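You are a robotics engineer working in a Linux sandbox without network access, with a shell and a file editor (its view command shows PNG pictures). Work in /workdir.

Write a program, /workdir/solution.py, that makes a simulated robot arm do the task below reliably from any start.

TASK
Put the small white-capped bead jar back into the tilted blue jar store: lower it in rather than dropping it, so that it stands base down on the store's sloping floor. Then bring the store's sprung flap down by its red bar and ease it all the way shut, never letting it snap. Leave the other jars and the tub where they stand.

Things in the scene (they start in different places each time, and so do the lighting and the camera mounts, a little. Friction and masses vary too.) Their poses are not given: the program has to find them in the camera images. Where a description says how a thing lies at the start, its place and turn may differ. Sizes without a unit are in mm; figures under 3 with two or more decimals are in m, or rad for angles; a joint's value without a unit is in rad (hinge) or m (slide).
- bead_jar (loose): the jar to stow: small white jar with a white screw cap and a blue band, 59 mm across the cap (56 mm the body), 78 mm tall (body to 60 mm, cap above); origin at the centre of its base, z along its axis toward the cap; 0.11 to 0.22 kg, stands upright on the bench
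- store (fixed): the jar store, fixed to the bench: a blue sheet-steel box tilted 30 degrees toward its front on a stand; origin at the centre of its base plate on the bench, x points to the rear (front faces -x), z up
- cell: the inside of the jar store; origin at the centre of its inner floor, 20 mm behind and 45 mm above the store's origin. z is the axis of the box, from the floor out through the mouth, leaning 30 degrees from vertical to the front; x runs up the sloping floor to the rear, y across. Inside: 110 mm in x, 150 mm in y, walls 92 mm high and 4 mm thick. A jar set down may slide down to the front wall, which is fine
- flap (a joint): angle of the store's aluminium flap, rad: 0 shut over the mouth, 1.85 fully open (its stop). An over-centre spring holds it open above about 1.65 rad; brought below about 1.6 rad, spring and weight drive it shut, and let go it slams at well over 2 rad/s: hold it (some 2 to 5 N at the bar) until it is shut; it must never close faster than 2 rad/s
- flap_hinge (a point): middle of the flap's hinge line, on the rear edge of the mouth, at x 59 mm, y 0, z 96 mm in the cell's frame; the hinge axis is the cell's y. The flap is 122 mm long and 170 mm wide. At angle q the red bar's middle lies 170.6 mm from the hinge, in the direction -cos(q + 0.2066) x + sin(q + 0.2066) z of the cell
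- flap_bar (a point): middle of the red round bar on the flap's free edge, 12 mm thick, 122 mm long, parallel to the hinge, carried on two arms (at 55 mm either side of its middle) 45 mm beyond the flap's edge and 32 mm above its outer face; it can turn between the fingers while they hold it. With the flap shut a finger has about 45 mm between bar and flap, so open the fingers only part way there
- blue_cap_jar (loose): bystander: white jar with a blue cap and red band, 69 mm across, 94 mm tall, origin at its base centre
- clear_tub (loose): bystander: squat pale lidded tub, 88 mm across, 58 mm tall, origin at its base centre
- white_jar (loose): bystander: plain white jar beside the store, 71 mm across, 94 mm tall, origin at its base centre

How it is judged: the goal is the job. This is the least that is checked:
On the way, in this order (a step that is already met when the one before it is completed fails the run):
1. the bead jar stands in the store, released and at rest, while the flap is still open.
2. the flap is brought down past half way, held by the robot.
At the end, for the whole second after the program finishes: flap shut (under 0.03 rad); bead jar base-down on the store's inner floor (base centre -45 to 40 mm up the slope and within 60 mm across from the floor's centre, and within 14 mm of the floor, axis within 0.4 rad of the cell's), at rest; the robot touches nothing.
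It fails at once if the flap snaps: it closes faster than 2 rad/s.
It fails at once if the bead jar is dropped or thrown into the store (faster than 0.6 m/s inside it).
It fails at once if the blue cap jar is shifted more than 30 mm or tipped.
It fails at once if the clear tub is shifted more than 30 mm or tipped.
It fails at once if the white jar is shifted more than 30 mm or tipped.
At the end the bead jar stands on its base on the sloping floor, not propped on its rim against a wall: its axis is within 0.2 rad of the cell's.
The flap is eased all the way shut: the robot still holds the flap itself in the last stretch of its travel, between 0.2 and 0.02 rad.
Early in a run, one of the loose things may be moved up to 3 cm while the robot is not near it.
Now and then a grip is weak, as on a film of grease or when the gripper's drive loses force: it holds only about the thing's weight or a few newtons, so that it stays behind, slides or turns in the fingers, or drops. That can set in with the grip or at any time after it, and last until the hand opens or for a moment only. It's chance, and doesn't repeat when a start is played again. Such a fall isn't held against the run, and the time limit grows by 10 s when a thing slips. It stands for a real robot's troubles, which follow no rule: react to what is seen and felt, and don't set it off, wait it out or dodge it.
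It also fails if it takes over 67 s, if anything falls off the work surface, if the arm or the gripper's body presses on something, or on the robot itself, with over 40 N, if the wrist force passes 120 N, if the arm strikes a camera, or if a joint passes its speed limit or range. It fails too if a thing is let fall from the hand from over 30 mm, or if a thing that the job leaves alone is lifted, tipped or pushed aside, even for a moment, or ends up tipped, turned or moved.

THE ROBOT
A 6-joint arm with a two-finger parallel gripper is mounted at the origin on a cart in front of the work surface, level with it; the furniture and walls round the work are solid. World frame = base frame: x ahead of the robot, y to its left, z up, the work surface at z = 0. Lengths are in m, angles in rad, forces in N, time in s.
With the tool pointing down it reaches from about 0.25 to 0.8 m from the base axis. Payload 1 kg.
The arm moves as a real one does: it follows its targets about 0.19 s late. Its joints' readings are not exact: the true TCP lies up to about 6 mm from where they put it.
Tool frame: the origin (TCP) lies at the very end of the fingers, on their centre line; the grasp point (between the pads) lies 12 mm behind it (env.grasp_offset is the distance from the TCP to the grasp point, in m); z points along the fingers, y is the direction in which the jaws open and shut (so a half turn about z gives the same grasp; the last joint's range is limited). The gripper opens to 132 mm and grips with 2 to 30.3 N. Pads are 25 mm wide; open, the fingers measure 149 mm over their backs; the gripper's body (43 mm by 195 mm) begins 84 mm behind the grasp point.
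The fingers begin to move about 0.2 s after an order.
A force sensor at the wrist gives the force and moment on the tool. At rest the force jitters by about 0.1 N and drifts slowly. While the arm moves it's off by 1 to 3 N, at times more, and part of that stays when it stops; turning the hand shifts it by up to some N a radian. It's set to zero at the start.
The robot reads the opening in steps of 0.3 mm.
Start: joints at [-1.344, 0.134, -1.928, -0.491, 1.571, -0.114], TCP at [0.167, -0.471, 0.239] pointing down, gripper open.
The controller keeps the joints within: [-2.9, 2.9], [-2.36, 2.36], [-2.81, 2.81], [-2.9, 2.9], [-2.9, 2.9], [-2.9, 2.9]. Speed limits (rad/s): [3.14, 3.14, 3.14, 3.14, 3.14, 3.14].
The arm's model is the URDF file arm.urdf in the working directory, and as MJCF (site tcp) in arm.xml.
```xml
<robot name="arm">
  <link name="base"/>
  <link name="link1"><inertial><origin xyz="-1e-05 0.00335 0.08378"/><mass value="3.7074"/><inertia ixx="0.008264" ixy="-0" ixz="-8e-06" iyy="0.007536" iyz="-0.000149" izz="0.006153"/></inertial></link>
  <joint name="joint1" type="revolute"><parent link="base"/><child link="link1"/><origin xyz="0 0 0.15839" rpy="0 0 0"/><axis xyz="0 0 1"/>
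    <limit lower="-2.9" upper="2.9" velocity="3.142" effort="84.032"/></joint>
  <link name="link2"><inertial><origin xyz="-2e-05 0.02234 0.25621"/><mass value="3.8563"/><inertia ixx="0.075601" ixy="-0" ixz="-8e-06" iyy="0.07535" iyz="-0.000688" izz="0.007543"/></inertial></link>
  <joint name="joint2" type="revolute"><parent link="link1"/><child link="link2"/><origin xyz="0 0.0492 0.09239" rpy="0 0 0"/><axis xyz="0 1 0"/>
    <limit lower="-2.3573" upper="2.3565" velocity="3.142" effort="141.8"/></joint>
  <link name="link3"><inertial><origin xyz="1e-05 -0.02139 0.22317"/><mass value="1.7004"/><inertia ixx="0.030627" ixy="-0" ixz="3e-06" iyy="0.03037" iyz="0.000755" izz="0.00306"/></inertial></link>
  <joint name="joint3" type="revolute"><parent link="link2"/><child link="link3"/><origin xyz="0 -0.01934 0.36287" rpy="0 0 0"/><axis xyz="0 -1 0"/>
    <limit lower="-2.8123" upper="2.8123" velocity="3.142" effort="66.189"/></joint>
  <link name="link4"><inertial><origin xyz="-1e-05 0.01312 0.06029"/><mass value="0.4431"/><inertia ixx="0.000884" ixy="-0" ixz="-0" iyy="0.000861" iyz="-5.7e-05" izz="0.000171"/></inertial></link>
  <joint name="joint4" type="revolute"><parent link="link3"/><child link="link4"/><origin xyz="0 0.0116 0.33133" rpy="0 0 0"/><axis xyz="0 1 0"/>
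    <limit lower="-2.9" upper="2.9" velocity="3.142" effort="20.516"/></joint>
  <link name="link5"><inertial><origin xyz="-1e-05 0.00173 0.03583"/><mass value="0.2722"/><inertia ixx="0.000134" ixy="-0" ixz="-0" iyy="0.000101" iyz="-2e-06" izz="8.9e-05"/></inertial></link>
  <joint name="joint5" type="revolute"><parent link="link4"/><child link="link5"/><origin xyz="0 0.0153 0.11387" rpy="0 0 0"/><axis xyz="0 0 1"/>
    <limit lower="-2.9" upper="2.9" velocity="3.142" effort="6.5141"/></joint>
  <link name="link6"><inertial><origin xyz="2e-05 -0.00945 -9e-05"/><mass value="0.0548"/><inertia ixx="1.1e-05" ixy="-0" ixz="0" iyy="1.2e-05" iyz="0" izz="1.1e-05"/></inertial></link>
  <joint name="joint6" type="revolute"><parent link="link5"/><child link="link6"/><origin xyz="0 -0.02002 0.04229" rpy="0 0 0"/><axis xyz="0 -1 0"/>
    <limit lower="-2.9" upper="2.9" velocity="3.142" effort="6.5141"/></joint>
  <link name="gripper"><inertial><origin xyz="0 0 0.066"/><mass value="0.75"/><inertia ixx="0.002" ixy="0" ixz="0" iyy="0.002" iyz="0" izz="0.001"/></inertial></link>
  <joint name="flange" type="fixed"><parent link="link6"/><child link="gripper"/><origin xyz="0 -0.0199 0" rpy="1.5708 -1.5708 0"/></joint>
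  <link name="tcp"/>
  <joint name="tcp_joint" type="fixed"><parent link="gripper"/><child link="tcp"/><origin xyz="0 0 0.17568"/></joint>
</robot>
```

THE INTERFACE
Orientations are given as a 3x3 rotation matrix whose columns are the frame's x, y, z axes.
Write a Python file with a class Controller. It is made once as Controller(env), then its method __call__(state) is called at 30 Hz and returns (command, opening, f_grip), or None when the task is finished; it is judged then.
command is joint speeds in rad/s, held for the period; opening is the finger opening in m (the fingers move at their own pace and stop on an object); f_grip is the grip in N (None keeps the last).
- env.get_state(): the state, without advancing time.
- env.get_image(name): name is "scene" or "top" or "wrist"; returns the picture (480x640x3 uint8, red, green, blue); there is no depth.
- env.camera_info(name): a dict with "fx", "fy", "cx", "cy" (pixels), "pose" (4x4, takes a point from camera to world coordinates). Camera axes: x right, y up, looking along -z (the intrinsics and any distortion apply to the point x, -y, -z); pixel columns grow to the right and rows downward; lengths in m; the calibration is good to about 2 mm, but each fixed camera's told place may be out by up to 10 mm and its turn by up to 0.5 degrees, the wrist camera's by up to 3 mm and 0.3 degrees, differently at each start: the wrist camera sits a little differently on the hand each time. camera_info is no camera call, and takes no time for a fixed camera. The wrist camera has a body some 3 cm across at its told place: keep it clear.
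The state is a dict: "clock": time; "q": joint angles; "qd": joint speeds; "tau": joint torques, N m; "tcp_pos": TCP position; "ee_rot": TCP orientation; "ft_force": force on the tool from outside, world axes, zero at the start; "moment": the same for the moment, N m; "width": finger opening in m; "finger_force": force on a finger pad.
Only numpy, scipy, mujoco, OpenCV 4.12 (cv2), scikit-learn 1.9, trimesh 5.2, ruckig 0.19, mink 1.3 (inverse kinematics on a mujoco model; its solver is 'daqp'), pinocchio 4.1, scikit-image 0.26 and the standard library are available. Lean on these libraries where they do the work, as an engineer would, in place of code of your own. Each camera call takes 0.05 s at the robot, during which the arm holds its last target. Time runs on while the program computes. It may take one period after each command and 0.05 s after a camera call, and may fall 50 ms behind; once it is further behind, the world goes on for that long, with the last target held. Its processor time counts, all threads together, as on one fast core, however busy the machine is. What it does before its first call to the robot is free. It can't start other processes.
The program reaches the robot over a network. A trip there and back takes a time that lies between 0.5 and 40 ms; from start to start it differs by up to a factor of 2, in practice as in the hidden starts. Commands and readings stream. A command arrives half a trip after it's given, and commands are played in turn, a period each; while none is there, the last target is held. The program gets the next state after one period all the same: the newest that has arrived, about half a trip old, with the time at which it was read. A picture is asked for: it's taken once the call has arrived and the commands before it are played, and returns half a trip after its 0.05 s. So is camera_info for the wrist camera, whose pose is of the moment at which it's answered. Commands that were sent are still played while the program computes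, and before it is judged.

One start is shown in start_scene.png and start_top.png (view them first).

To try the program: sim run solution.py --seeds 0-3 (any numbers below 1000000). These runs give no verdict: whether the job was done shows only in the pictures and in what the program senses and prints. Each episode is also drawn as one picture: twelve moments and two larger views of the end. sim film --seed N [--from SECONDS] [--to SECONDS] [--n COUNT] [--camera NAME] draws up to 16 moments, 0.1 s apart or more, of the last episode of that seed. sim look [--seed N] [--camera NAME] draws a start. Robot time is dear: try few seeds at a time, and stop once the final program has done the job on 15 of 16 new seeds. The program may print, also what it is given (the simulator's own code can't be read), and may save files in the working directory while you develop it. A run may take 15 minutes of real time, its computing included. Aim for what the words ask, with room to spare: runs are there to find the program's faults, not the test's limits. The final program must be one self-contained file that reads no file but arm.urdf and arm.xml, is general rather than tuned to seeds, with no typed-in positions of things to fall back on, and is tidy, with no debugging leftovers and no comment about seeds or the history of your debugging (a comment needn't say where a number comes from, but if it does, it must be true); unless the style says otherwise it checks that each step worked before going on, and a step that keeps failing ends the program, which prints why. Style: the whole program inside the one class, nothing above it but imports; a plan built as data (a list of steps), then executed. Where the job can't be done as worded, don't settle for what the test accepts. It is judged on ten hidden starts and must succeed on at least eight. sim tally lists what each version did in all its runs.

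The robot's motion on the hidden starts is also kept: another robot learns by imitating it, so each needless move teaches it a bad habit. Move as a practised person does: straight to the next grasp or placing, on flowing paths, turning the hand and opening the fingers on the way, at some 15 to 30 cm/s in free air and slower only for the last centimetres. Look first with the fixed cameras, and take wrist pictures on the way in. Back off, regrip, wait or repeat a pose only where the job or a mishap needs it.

View /workdir/start_scene.png

View /workdir/start_top.png

```bash
cd /workdir; ls -la; cat arm.xml; sim --help; nproc
```

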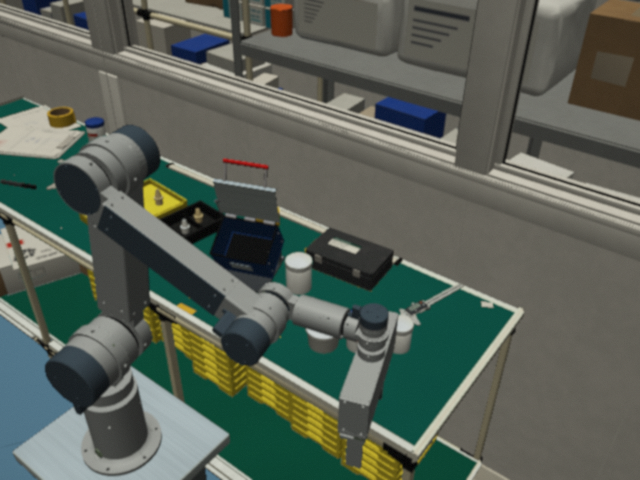

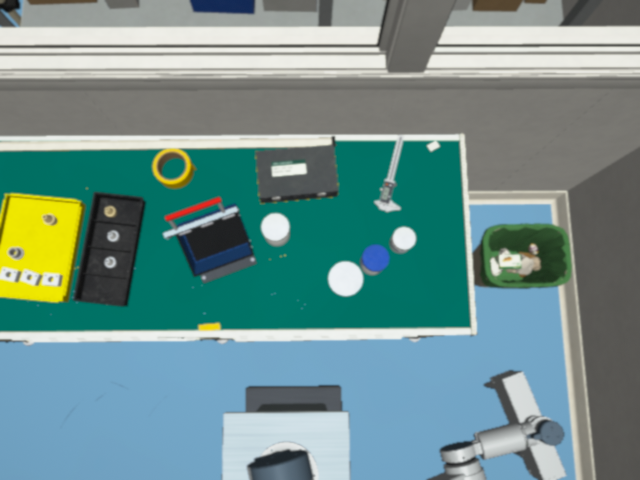

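```text
total 720
drwxr-xr-x  3 agent agent   4096 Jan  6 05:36 .
drwxr-xr-x 23 root  root    4096 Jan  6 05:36 ..
-rw-r--r--  1 agent agent   3039 Jan  1  1970 arm.urdf
-rw-r--r--  1 agent agent   2076 Jan  1  1970 arm.xml
drwxr-xr-x  2 agent agent   4096 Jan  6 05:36 pics
-rw-r--r--  1 agent agent 450410 Jan  1  1970 start_scene.png
-rw-r--r--  1 agent agent 263993 Jan  1  1970 start_top.png
<mujoco model="arm">
  <compiler angle="radian" eulerseq="XYZ"/>
  <worldbody>
    <body name="link1" pos="0 0 0.15839" euler="0 0 0">
      <joint name="joint1" axis="0 0 1" range="-2.9 2.9" armature="2.34"/>
      <inertial pos="-1e-05 0.00335 0.08378" mass="3.7074" fullinertia="0.008264 0.007536 0.006153 -0 -8e-06 -0.000149"/>
      <body name="link2" pos="0 0.0492 0.09239" euler="0 0 0">
        <joint name="joint2" axis="0 1 0" range="-2.3573 2.3565" armature="3.98"/>
        <inertial pos="-2e-05 0.02234 0.25621" mass="3.8563" fullinertia="0.075601 0.07535 0.007543 -0 -8e-06 -0.000688"/>
        <body name="link3" pos="0 -0.01934 0.36287" euler="0 0 0">
          <joint name="joint3" axis="0 -1 0" range="-2.8123 2.8123" armature="1.46"/>
          <inertial pos="1e-05 -0.02139 0.22317" mass="1.7004" fullinertia="0.030627 0.03037 0.00306 -0 3e-06 0.000755"/>
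          <body name="link4" pos="0 0.0116 0.33133" euler="0 0 0">
            <joint name="joint4" axis="0 1 0" range="-2.9 2.9" armature="0.146"/>
            <inertial pos="-1e-05 0.01312 0.06029" mass="0.4431" fullinertia="0.000884 0.000861 0.000171 -0 -0 -5.7e-05"/>
            <body name="link5" pos="0 0.0153 0.11387" euler="0 0 0">
              <joint name="joint5" axis="0 0 1" range="-2.9 2.9" armature="0.0168"/>
              <inertial pos="-1e-05 0.00173 0.03583" mass="0.2722" fullinertia="0.000134 0.000101 8.9e-05 -0 -0 -2e-06"/>
              <body name="link6" pos="0 -0.02002 0.04229" euler="0 0 0">
                <joint name="joint6" axis="0 -1 0" range="-2.9 2.9" armature="0.0132"/>
                <inertial pos="2e-05 -0.00945 -9e-05" mass="0.0548" fullinertia="1.1e-05 1.2e-05 1.1e-05 -0 0 0"/>
                <body name="gripper" pos="0 -0.0199 0" euler="1.5708 -1.5708 0">
                  <inertial pos="0 0 0.066" mass="0.75" diaginertia="0.002 0.002 0.001"/>
                  <site name="tcp" pos="0 0 0.17568"/>
                </body>
              </body>
            </body>
          </body>
        </body>
      </body>
    </body>
  </worldbody>
</mujoco>usage: sim [-h] {run,look,film,tally} ...

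positional arguments:
  {run,look,film,tally}

options:
  -h, --help            show this help message and exit
4
```

```bash
cd /workdir; sim run --help; sim look --help; sim film --help; sim tally --help; ls pics; for s in 0 1 2 3; do sim look --seed $s --camera top; done; sim look --seed 0 --camera wrist; ls pics
```

```text
usage: sim run [-h] [--seeds SEEDS] [--film] program

positional arguments:
  program

options:
  -h, --help     show this help message and exit
  --seeds SEEDS
  --film
usage: sim look [-h] [--seed SEED] [--camera CAMERA]

options:
  -h, --help       show this help message and exit
  --seed SEED
  --camera CAMERA
usage: sim film [-h] [--seed SEED] [--from START] [--to STOP] [--n N]
                [--camera CAMERA]

options:
  -h, --help       show this help message and exit
  --seed SEED
  --from START
  --to STOP
  --n N
  --camera CAMERA
usage: sim tally [-h] [program]

positional arguments:
  program

options:
  -h, --help  show this help message and exit
picture: /workdir/pics/look_1.png
picture: /workdir/pics/look_2.png
picture: /workdir/pics/look_3.png
picture: /workdir/pics/look_4.png
picture: /workdir/pics/look_5.png
look_1.png
look_2.png
look_3.png
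look_4.png
look_5.png
```

```bash
cd /workdir; python -c "
import cv2,numpy as np
im=[cv2.imread(f'pics/look_{i}.png') for i in range(1,6)]
print([i.shape for i in im])
cv2.imwrite('m.png',np.vstack([np.hstack(im[:2]),np.hstack(im[2:4])]))"
```

View /workdir/m.png

View /workdir/pics/look_5.png

```text
[(480, 640, 3), (480, 640, 3), (480, 640, 3), (480, 640, 3), (480, 640, 3)]
```

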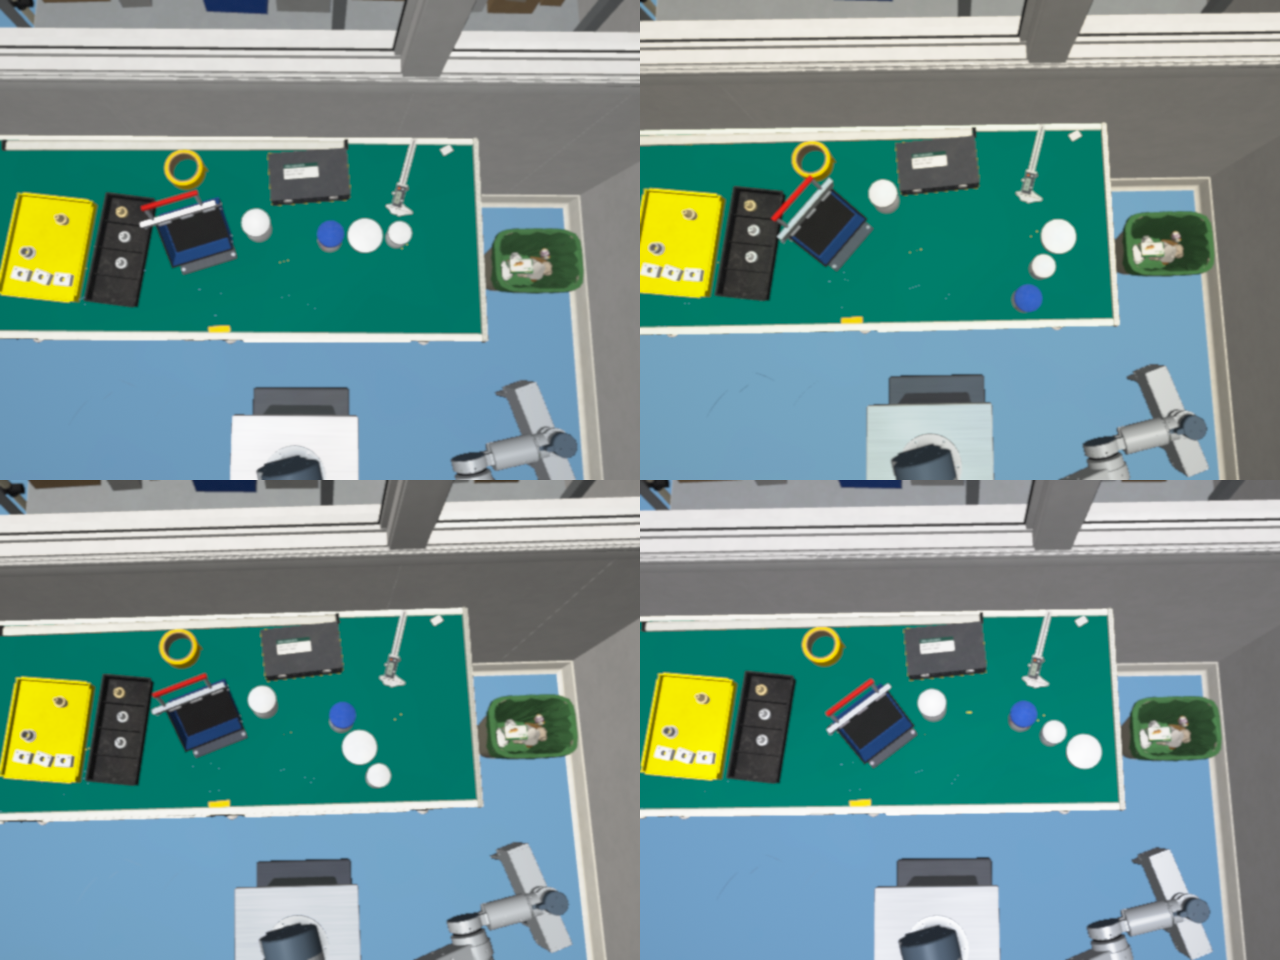

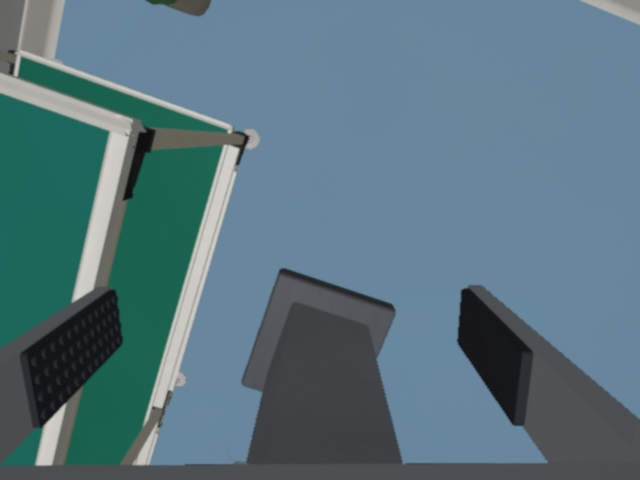

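```bash
cd /workdir; mkdir -p dev data; cat > dev/probe.py <<'E'
import numpy as np, pickle, time, os
class Controller:
    def __init__(s, env):
        s.env=env
        d={}
        print([a for a in dir(env) if not a.startswith('_')], env.grasp_offset)
        d['state']=env.get_state()
        for n in ['top','scene','wrist']:
            d[n]=env.get_image(n); d[n+'_info']=env.camera_info(n)
            print(n,d[n+'_info'])
        print(d['state'], env.get_state()['clock'])
        k=len([f for f in os.listdir('/workdir/data') if f.startswith('probe')])
        pickle.dump(d,open(f'/workdir/data/probe{k}.pkl','wb'))
    def __call__(s,state):
        return None
E
sim run dev/probe.py --seeds 0-0; ls data
```

```text
seed 0: ran (1.46 s)
  peaks (forces smoothed over 0.04 s; joint_speed as a share of its limit): {'wrist_N': 0.03, 'joint_speed': 0.0}
  printed:
    ['Unreachable', 'camera_info', 'get_image', 'get_state', 'grasp_offset'] 0.0115
    top {'fx': 564.7994054222496, 'fy': 564.7994054222496, 'cx': 315.9593933384696, 'cy': 237.43643419191886, 'pose': array([[-2.57316103e-04,  9.82975732e-01, -1.83735253e-01,
             3.35945608e-01],
           [-9.99997919e-01,  1.18930375e-04,  2.03674163e-03,
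            -4.84952748e-02],
           [ 2.02391930e-03,  1.83735395e-01,  9.82973656e-01,
             1.49405692e+00],
           [ 0.00000000e+00,  0.00000000e+00,  0.00000000e+00,
             1.00000000e+00]])}
    scene {'fx': 630.4671811234942, 'fy': 630.4671811234942, 'cx': 316.2488753629452, 'cy': 241.05202599636863, 'pose': array([[ 0.58340022,  0.48761564, -0.64951918, -0.42063764],
           [-0.81161629,  0.3200964 , -0.48868936, -0.8120795 ],
           [-0.03038382,  0.81226183,  0.58250111,  1.07010066],
           [ 0.        ,  0.        ,  0.        ,  1.        ]])}
    wrist {'fx': 423.97798655121636, 'fy': 423.97798655121636, 'cx': 321.17372069945674, 'cy': 243.61935689929552, 'pose': array([[-9.42887285e-01,  3.23459826e-01,  7.96072119e-02,
             1.77361492e-01],
           [-3.33110805e-01, -9.14938650e-01, -2.27869386e-01,
            -5.37136520e-01],
           [-8.70877032e-04, -2.41373170e-01,  9.70431983e-01,
             3.93120954e-01],
           [ 0.00000000e+00,  0.00000000e+00,  0.00000000e+00,
             1.00000000e+00]])}
    {'clock': 0.0, 'q': array([-1.34380414,  0.13446508, -1.92832156, -0.49062782,  1.57079896,
           -0.11381102]), 'qd': array([ 0.00127737, -0.000783  ,  0.00071608, -0.00106106, -0.00168196,
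           -0.00033596]), 'tau': array([ 2.74246829e-03, -1.67758444e+01,  1.26927508e+01, -1.93890593e+00,
            1.27100826e-03,  2.03380965e-03]), 'tcp_pos': array([ 0.16705092, -0.47103359,  0.23804785]), 'ee_rot': array([[ 3.34243999e-01, -9.42486529e-01, -3.04059148e-04],
           [-9.42485606e-01, -3.34244100e-01,  1.32813016e-03],
           [-1.35337477e-03, -1.57348167e-04, -9.99999072e-01]]), 'ft_force': array([0., 0., 0.]), 'moment': array([-5.30276971e-05, -7.46116640e-04,  4.51333715e-04]), 'finger_force': 0.0, 'width': 0.131763} 0.1583
1 run
probe0.pkl
```

```bash
cd /workdir; sim run dev/probe.py --seeds 1-3 | grep -E "seed|pose|runs"; python -c "
import cv2,numpy as np,pickle
rows=[]
for k in range(4):
    d=pickle.load(open(f'data/probe{k}.pkl','rb'))
    a=cv2.resize(d['top'][150:330,120:480,::-1],None,fx=2.5,fy=2.5,interpolation=cv2.INTER_CUBIC)
    b=cv2.resize(d['scene'][140:380,160:440,::-1],(525,450),interpolation=cv2.INTER_CUBIC)
    rows.append(np.hstack([a,b]))
    s=d['state'];T=np.eye(4);T[:3,:3]=s['ee_rot'];T[:3,3]=s['tcp_pos']
    print(np.round(np.linalg.inv(T)@d['wrist_info']['pose'],4), d['wrist_info']['fx'])
cv2.imwrite('m.png',np.vstack(rows[:3]))
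"; python -c "
import os
os.environ['MUJOCO_GL']='osmesa'
import mujoco
m=mujoco.MjModel.from_xml_path('/workdir/arm.xml');r=mujoco.Renderer(m);print('ok')" 2>&1 | tail -1
```

View /workdir/m.png

```text
seed 1: ran (1.46 s)
    top {'fx': 564.7994054222496, 'fy': 564.7994054222496, 'cx': 315.9593933384696, 'cy': 237.43643419191886, 'pose': array([[-1.89301572e-02,  9.86948038e-01, -1.59922539e-01,
    scene {'fx': 630.4671811234942, 'fy': 630.4671811234942, 'cx': 316.2488753629452, 'cy': 241.05202599636863, 'pose': array([[ 0.5961207 ,  0.46537818, -0.65426543, -0.40273607],
    wrist {'fx': 423.97798655121636, 'fy': 423.97798655121636, 'cx': 321.17372069945674, 'cy': 243.61935689929552, 'pose': array([[-9.42887285e-01,  3.23459826e-01,  7.96072119e-02,
seed 2: ran (1.46 s)
    top {'fx': 564.7994054222496, 'fy': 564.7994054222496, 'cx': 315.9593933384696, 'cy': 237.43643419191886, 'pose': array([[-0.02962882,  0.98302138, -0.18108315,  0.32055322],
    scene {'fx': 630.4671811234942, 'fy': 630.4671811234942, 'cx': 316.2488753629452, 'cy': 241.05202599636863, 'pose': array([[ 5.98470176e-01,  4.66618186e-01, -6.51230310e-01,
    wrist {'fx': 423.97798655121636, 'fy': 423.97798655121636, 'cx': 321.17372069945674, 'cy': 243.61935689929552, 'pose': array([[-9.42887285e-01,  3.23459826e-01,  7.96072119e-02,
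seed 3: ran (1.46 s)
    top {'fx': 564.7994054222496, 'fy': 564.7994054222496, 'cx': 315.9593933384696, 'cy': 237.43643419191886, 'pose': array([[-1.21821469e-02,  9.85907842e-01, -1.66845206e-01,
    scene {'fx': 630.4671811234942, 'fy': 630.4671811234942, 'cx': 316.2488753629452, 'cy': 241.05202599636863, 'pose': array([[ 0.62092756,  0.4427714 , -0.64684036, -0.41572986],
    wrist {'fx': 423.97798655121636, 'fy': 423.97798655121636, 'cx': 321.17372069945674, 'cy': 243.61935689929552, 'pose': array([[-9.42887285e-01,  3.23459826e-01,  7.96072119e-02,
[[-1.200e-03  9.708e-01  2.401e-01  6.550e-02]
 [ 1.000e+00  1.000e-03  1.000e-03  1.240e-02]
 [ 7.000e-04  2.401e-01 -9.708e-01 -1.552e-01]
 [ 0.000e+00  0.000e+00  0.000e+00  1.000e+00]] 423.97798655121636
[[-1.200e-03  9.708e-01  2.400e-01  6.550e-02]
 [ 1.000e+00  1.000e-03  1.000e-03  1.240e-02]
 [ 7.000e-04  2.400e-01 -9.708e-01 -1.552e-01]
 [ 0.000e+00  0.000e+00  0.000e+00  1.000e+00]] 423.97798655121636
[[-1.200e-03  9.708e-01  2.401e-01  6.550e-02]
 [ 1.000e+00  1.000e-03  1.000e-03  1.240e-02]
 [ 7.000e-04  2.401e-01 -9.708e-01 -1.552e-01]
 [ 0.000e+00  0.000e+00  0.000e+00  1.000e+00]] 423.97798655121636
[[-1.200e-03  9.708e-01  2.401e-01  6.550e-02]
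 [ 1.000e+00  1.000e-03  1.000e-03  1.240e-02]
 [ 7.000e-04  2.401e-01 -9.708e-01 -1.552e-01]
 [ 0.000e+00  0.000e+00  0.000e+00  1.000e+00]] 423.97798655121636
AttributeError: 'NoneType' object has no attribute 'glGetError'
```

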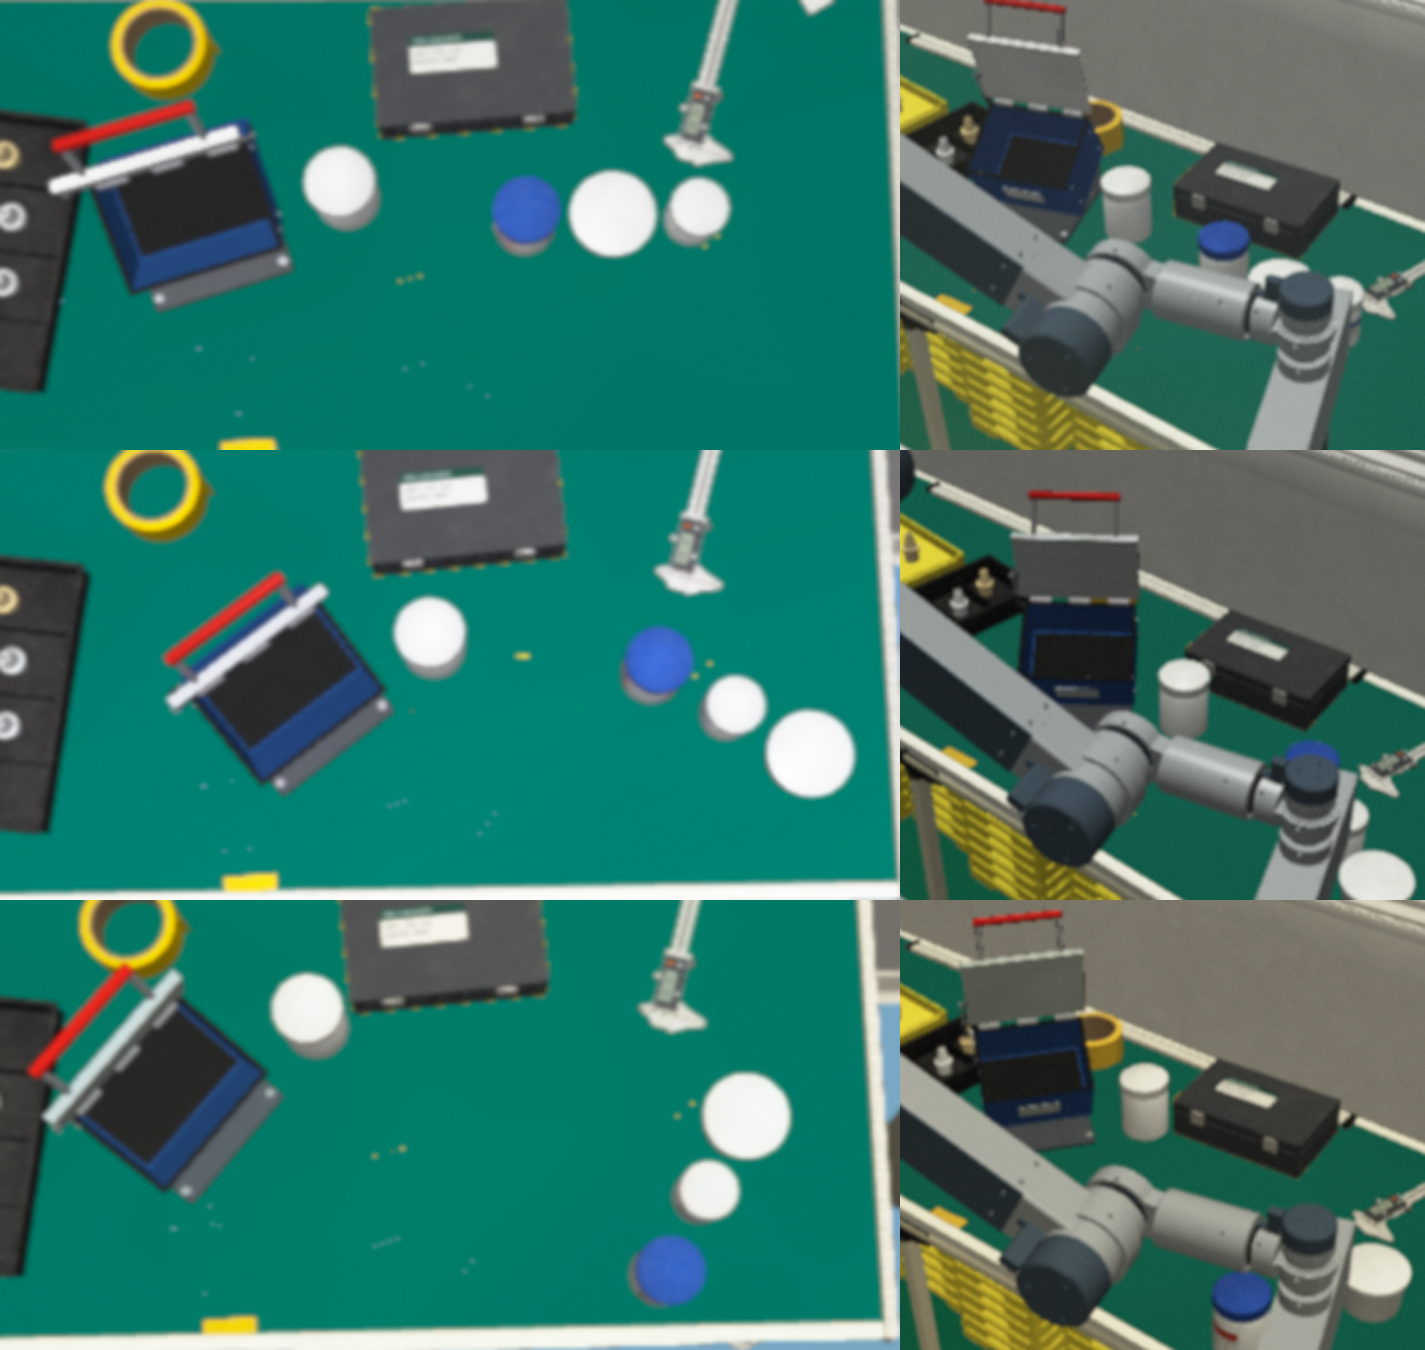

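```bash
cd /workdir; cat > dev/p1.py <<'E'
import cv2,numpy as np,pickle,time
def P(info):
    K=np.array([[info['fx'],0,info['cx']],[0,info['fy'],info['cy']],[0,0,1]])
    return K@np.diag([1,-1,-1.])@np.linalg.inv(info['pose'])[:3]
def back(Pm,uv,z):
    H=np.c_[Pm[:,:2],Pm[:,2]*z+Pm[:,3]]
    w=np.linalg.solve(H,np.c_[uv,np.ones(len(uv))].T); return (w[:2]/w[2]).T
if __name__=='__main__':
  for k in range(4):
    d=pickle.load(open(f'data/probe{k}.pkl','rb'))
    for c in ['top','scene']:
        im=d[c].astype(int);Pm=P(d[c+'_info'])
        m=((im[...,0]-np.maximum(im[...,1],im[...,2]))>0.45*im[...,0])&(im[...,0]>60)
        n,l,st,_=cv2.connectedComponentsWithStats(m.astype(np.uint8))
        for i in range(1,n):
            if st[i,4]<40: continue
            v,u=np.nonzero(l==i);p=back(Pm,np.c_[u,v],0.328)
            c0=p.mean(0);e,V=np.linalg.eigh(np.cov(p.T))
            print(k,c,st[i,4],c0.round(4),np.sqrt(12*e).round(4),np.degrees(np.arctan(-V[0,1]/V[1,1])).round(1), np.hypot(*c0).round(3), np.degrees(np.arctan2(c0[1],c0[0])).round(1))
    im=d['top'];Pm=P(d['top_info'])
    m=im.min(2)>190
    n,l,st,_=cv2.connectedComponentsWithStats(m.astype(np.uint8))
    for i in range(1,n):
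        if 200<st[i,4]<1500:
            v,u=np.nonzero(l==i);p=back(Pm,np.c_[u,v],0.078)
            c0=p.mean(0);e,V=np.linalg.eigh(np.cov(p.T))
            if e[0]/e[1]>.7: print('   ',c0.round(3),(4*np.sqrt(e)).round(4),im[l==i].mean(0).round())
    print(back(Pm,np.array([[470,140],[470,330],[100,140],[100,330]]),0).round(2).tolist())
E
python dev/p1.py
```

```text
0 top 339 [0.6333 0.2667] [0.0132 0.127 ] 16.8 0.687 22.8
0 scene 511 [1.6236 0.9038] [0.0798 0.3787] -49.5 1.858 29.1
0 scene 153 [0.638  0.2663] [0.0187 0.1237] 15.9 0.691 22.7
    [0.64  0.104] [0.0691 0.0704] [236. 237. 236.]
    [ 0.607 -0.176] [0.0853 0.0859] [239. 240. 239.]
    [ 0.613 -0.264] [0.0564 0.0572] [233. 235. 233.]
[[0.89, -0.48], [0.37, -0.45], [0.89, 0.55], [0.37, 0.51]]
1 top 293 [0.5832 0.1618] [0.0114 0.1205] 37.3 0.605 15.5
1 scene 612 [1.6137 0.9184] [0.0803 0.4396] -49.7 1.857 29.6
1 scene 209 [0.5781 0.1671] [0.0221 0.1159] 37.7 0.602 16.1
    [ 0.618 -0.003] [0.0697 0.0709] [242. 243. 244.]
    [ 0.538 -0.317] [0.0574 0.058 ] [240. 241. 242.]
    [ 0.487 -0.391] [0.086  0.0871] [245. 246. 247.]
[[0.86, -0.5], [0.34, -0.47], [0.88, 0.54], [0.35, 0.51]]
2 top 356 [0.606  0.2839] [0.0136 0.1242] 49.0 0.669 25.1
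2 scene 635 [1.6458 0.9363] [0.0831 0.457 ] -49.6 1.894 29.6
2 scene 203 [0.6238 0.2763] [0.0245 0.1202] 49.7 0.682 23.9
    [0.678 0.122] [0.0694 0.0701] [238. 240. 234.]
    [ 0.558 -0.322] [0.0854 0.0856] [240. 243. 239.]
    [ 0.484 -0.281] [0.0563 0.0567] [237. 239. 234.]
[[0.83, -0.49], [0.32, -0.46], [0.85, 0.52], [0.34, 0.5]]
3 top 283 [0.6204 0.2328] [0.0112 0.1242] 19.7 0.663 20.6
3 scene 500 [1.6141 0.9237] [0.0818 0.3601] -49.4 1.86 29.8
3 scene 172 [0.6125 0.2436] [0.0202 0.1225] 18.5 0.659 21.7
    [0.639 0.08 ] [0.0687 0.0703] [237. 238. 238.]
    [ 0.506 -0.17 ] [0.0857 0.0858] [239. 241. 241.]
    [ 0.432 -0.215] [0.0567 0.0584] [234. 236. 236.]
[[0.87, -0.5], [0.34, -0.46], [0.9, 0.54], [0.37, 0.52]]
```

```bash
cd /workdir; cat > dev/survey.py <<'E'
import os, pickle
import cv2, mink, mujoco, numpy as np, ruckig
from scipy.spatial.transform import Rotation
class Controller:
    DT=1/30
    def __init__(s, env):
        s.env=env
        m=mujoco.MjModel.from_xml_path('arm.xml')
        s.arm=mink.Configuration(m); s.task=mink.FrameTask('tcp','site',1.0,0.3)
        s.lim=[mink.ConfigurationLimit(m)]
        s.log=[];s.pics=[];s.legs=[];s.opening=0.132;s.force=25
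        s.state=env.get_state(); s.q=s.state['q'].copy(); s.arm.update(s.q)
        s.run=s.go()
    def snap(s,n,tag):
        t0=s.env.get_state()['clock']
        i0=s.env.camera_info(n); ta=s.env.get_state()['clock']
        im=s.env.get_image(n); st=s.env.get_state()
        i=s.env.camera_info(n); t2=s.env.get_state()['clock']
        s.pics.append(dict(name=n,tag=tag,im=im,info=i,info0=i0,t0=t0,ta=ta,t1=st['clock'],t2=t2,state=st,tin=s.state['clock']))
        return im,i
    def P(s,info):
        K=np.array([[info['fx'],0,info['cx']],[0,info['fy'],info['cy']],[0,0,1]])
        return K@np.diag([1,-1,-1.])@np.linalg.inv(info['pose'])[:3]
    def back(s,Pm,uv,z):
        H=np.c_[Pm[:,:2],Pm[:,2]*z+Pm[:,3]]
        w=np.linalg.solve(H,np.c_[uv,np.ones(len(uv))].T); return (w[:2]/w[2]).T
    def move(s,goal,speed=0.28,left=0.0):
        d=np.array(goal)-s.goal; s.goal=np.array(goal,float)
        L=max(np.linalg.norm(d[:3]),0.2*np.abs(d[3:]).max(),1e-6)
        i=ruckig.InputParameter(1);i.current_position=[0];i.target_position=[L];i.max_velocity=[speed];i.max_acceleration=[0.8];i.max_jerk=[5]
        tr=ruckig.Trajectory(1);ruckig.Ruckig(1).calculate(i,tr)
        leg=dict(d=d/L,tr=tr,t=0,s=0);s.legs.append(leg)
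        while leg['t']<tr.duration-left: yield
    def wait(s,t):
        for _ in range(round(t*30)): yield
    def go(s):
        im,info=s.snap('top','top'); s.snap('scene','scene'); Pm=s.P(info); im=im.astype(int)
        m=((im[...,0]-np.maximum(im[...,1],im[...,2]))>0.45*im[...,0])&(im[...,0]>60)
        n,l,st,_=cv2.connectedComponentsWithStats(m.astype(np.uint8))
        v,u=np.nonzero(l==1+st[1:,4].argmax());p=s.back(Pm,np.c_[u,v],0.328)
        bar=p.mean(0);e,V=np.linalg.eigh(np.cov(p.T)); yaw=np.arctan(-V[0,1]/V[1,1])
        n,l,st,_=cv2.connectedComponentsWithStats((im.min(2)>190).astype(np.uint8))
        for i in range(1,n):
            if 200<st[i,4]<1500:
                v,u=np.nonzero(l==i);p=s.back(Pm,np.c_[u,v],0.078);e,V=np.linalg.eigh(np.cov(p.T))
                if e[0]/e[1]>.7 and 4*np.sqrt(e[1])<0.063: jar=p.mean(0)
                if e[0]/e[1]>.7 and 4*np.sqrt(e[1])>0.08: tub=p.mean(0)
        Rs=Rotation.from_euler('z',yaw).as_matrix(); S=np.r_[bar,0]-Rs@[0.0167,0,0]
        Rc=Rotation.from_euler('ZY',[yaw,-np.pi/6]).as_matrix(); C=S+Rs@[0.02,0,0.045]
        R=s.state['ee_rot']; s.pose=np.r_[s.state['tcp_pos'],yaw,0,np.arctan2(R[1,0],R[0,0])-yaw]; s.goal=s.pose.copy()
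        d=tub-jar; h=np.arctan(d[1]/d[0]); 
        if h>0.8: h-=np.pi
        yield from s.move([*jar,0.15,yaw,0,h-yaw],left=0.8); s.snap('wrist','app')
        yield from s.wait(0.4); s.snap('wrist','app2')
        yield from s.wait(1.0); s.snap('wrist','app3')
        s.opening=0.11
        yield from s.move([*jar,0.032,yaw,0,h-yaw],0.15); yield from s.wait(0.3); s.snap('wrist','down')
        s.opening=0.0; yield from s.wait(1.5); s.snap('wrist','grip')
        yield from s.move([*jar,0.19,yaw,0,h-yaw],left=0.4)
        a=np.pi/6
        yield from s.move([*(C+Rc@[-0.018,0,0.175]),yaw,a,0],left=0.9); s.snap('wrist','c1')
        yield from s.wait(0.5); s.snap('wrist','c2')
        yield from s.wait(1.0); s.snap('wrist','c3');s.snap('top','c3');s.snap('scene','c3')
        yield from s.move([*(C+Rc@[-0.005,0,0.10]),yaw,a,0],0.1); yield from s.wait(0.3);s.snap('wrist','c4')
        yield from s.move([*(C+Rc@[-0.005,0,0.055]),yaw,a,0],0.1)
        f0=s.state['ft_force']@Rc[:,2]
        for _ in s.move([*(C+Rc@[-0.005,0,0.01]),yaw,a,0],0.025):
            yield
            if s.state['ft_force']@Rc[:,2]-f0>4: break
        s.legs=[]; s.goal=s.pose.copy(); yield from s.wait(0.8); s.snap('wrist','set')
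        s.opening=0.09; yield from s.wait(0.9); s.snap('wrist','rel')
        yield from s.move([*(C+Rc@[-0.018,0,0.17]),yaw,a,0],left=0.0); s.snap('wrist','out');s.snap('top','out');s.snap('scene','out')
        s.opening=0.05
        yield from s.move([*(S+Rs@[-0.09,0,0.34]),yaw,0.3,np.pi/3],left=0.2); s.snap('wrist','b1')
        yield from s.move([*(S+Rs@[0.005,0,0.385]),yaw,0.2,np.pi/2]); yield from s.wait(0.5); s.snap('wrist','b2');s.snap('top','b2');s.snap('scene','b2')
        k=len([f for f in os.listdir('data') if f.startswith('survey')])
        pickle.dump(dict(log=s.log,pics=s.pics,S=S,yaw=yaw,jar=jar),open(f'data/survey{k}.pkl','wb'))
    def __call__(s,state):
        s.state=state
        try: next(s.run)
        except StopIteration: return None
        for g in s.legs:
            g['t']+=s.DT; x=g['tr'].at_time(min(g['t'],g['tr'].duration))[0][0]
            s.pose=s.pose+g['d']*(x-g['s']); g['s']=x
        s.legs=[g for g in s.legs if g['t']<g['tr'].duration]
        R=Rotation.from_euler('ZYZ',s.pose[3:]*[1,-1,1]).as_matrix()*[1,-1,-1]
        s.task.set_target(mink.SE3.from_rotation_and_translation(mink.SO3.from_matrix(R),s.pose[:3]))
        for _ in range(2): s.arm.integrate_inplace(mink.solve_ik(s.arm,[s.task],1.0,'daqp',damping=1e-6,limits=s.lim),1.0)
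        v=np.clip((s.arm.q-s.q)/s.DT,-2.5,2.5); s.q=s.q+v*s.DT
        s.log.append(dict(state,qt=s.q.copy(),pose=s.pose.copy(),opening=s.opening))
        return v,s.opening,s.force
E
sim run dev/survey.py --seeds 0-0; ls pics
```

```text
seed 0: ran (20.33 s, 0.06 s of it while the program computed)
  peaks (forces smoothed over 0.04 s; joint_speed as a share of its limit): {'wrist_N': 25.18, 'joint_speed': 0.44}
seed 0 drawn, picture: /workdir/pics/film_5_0.png
1 run
film_5_0.png
look_1.png
look_2.png
look_3.png
look_4.png
look_5.png
```

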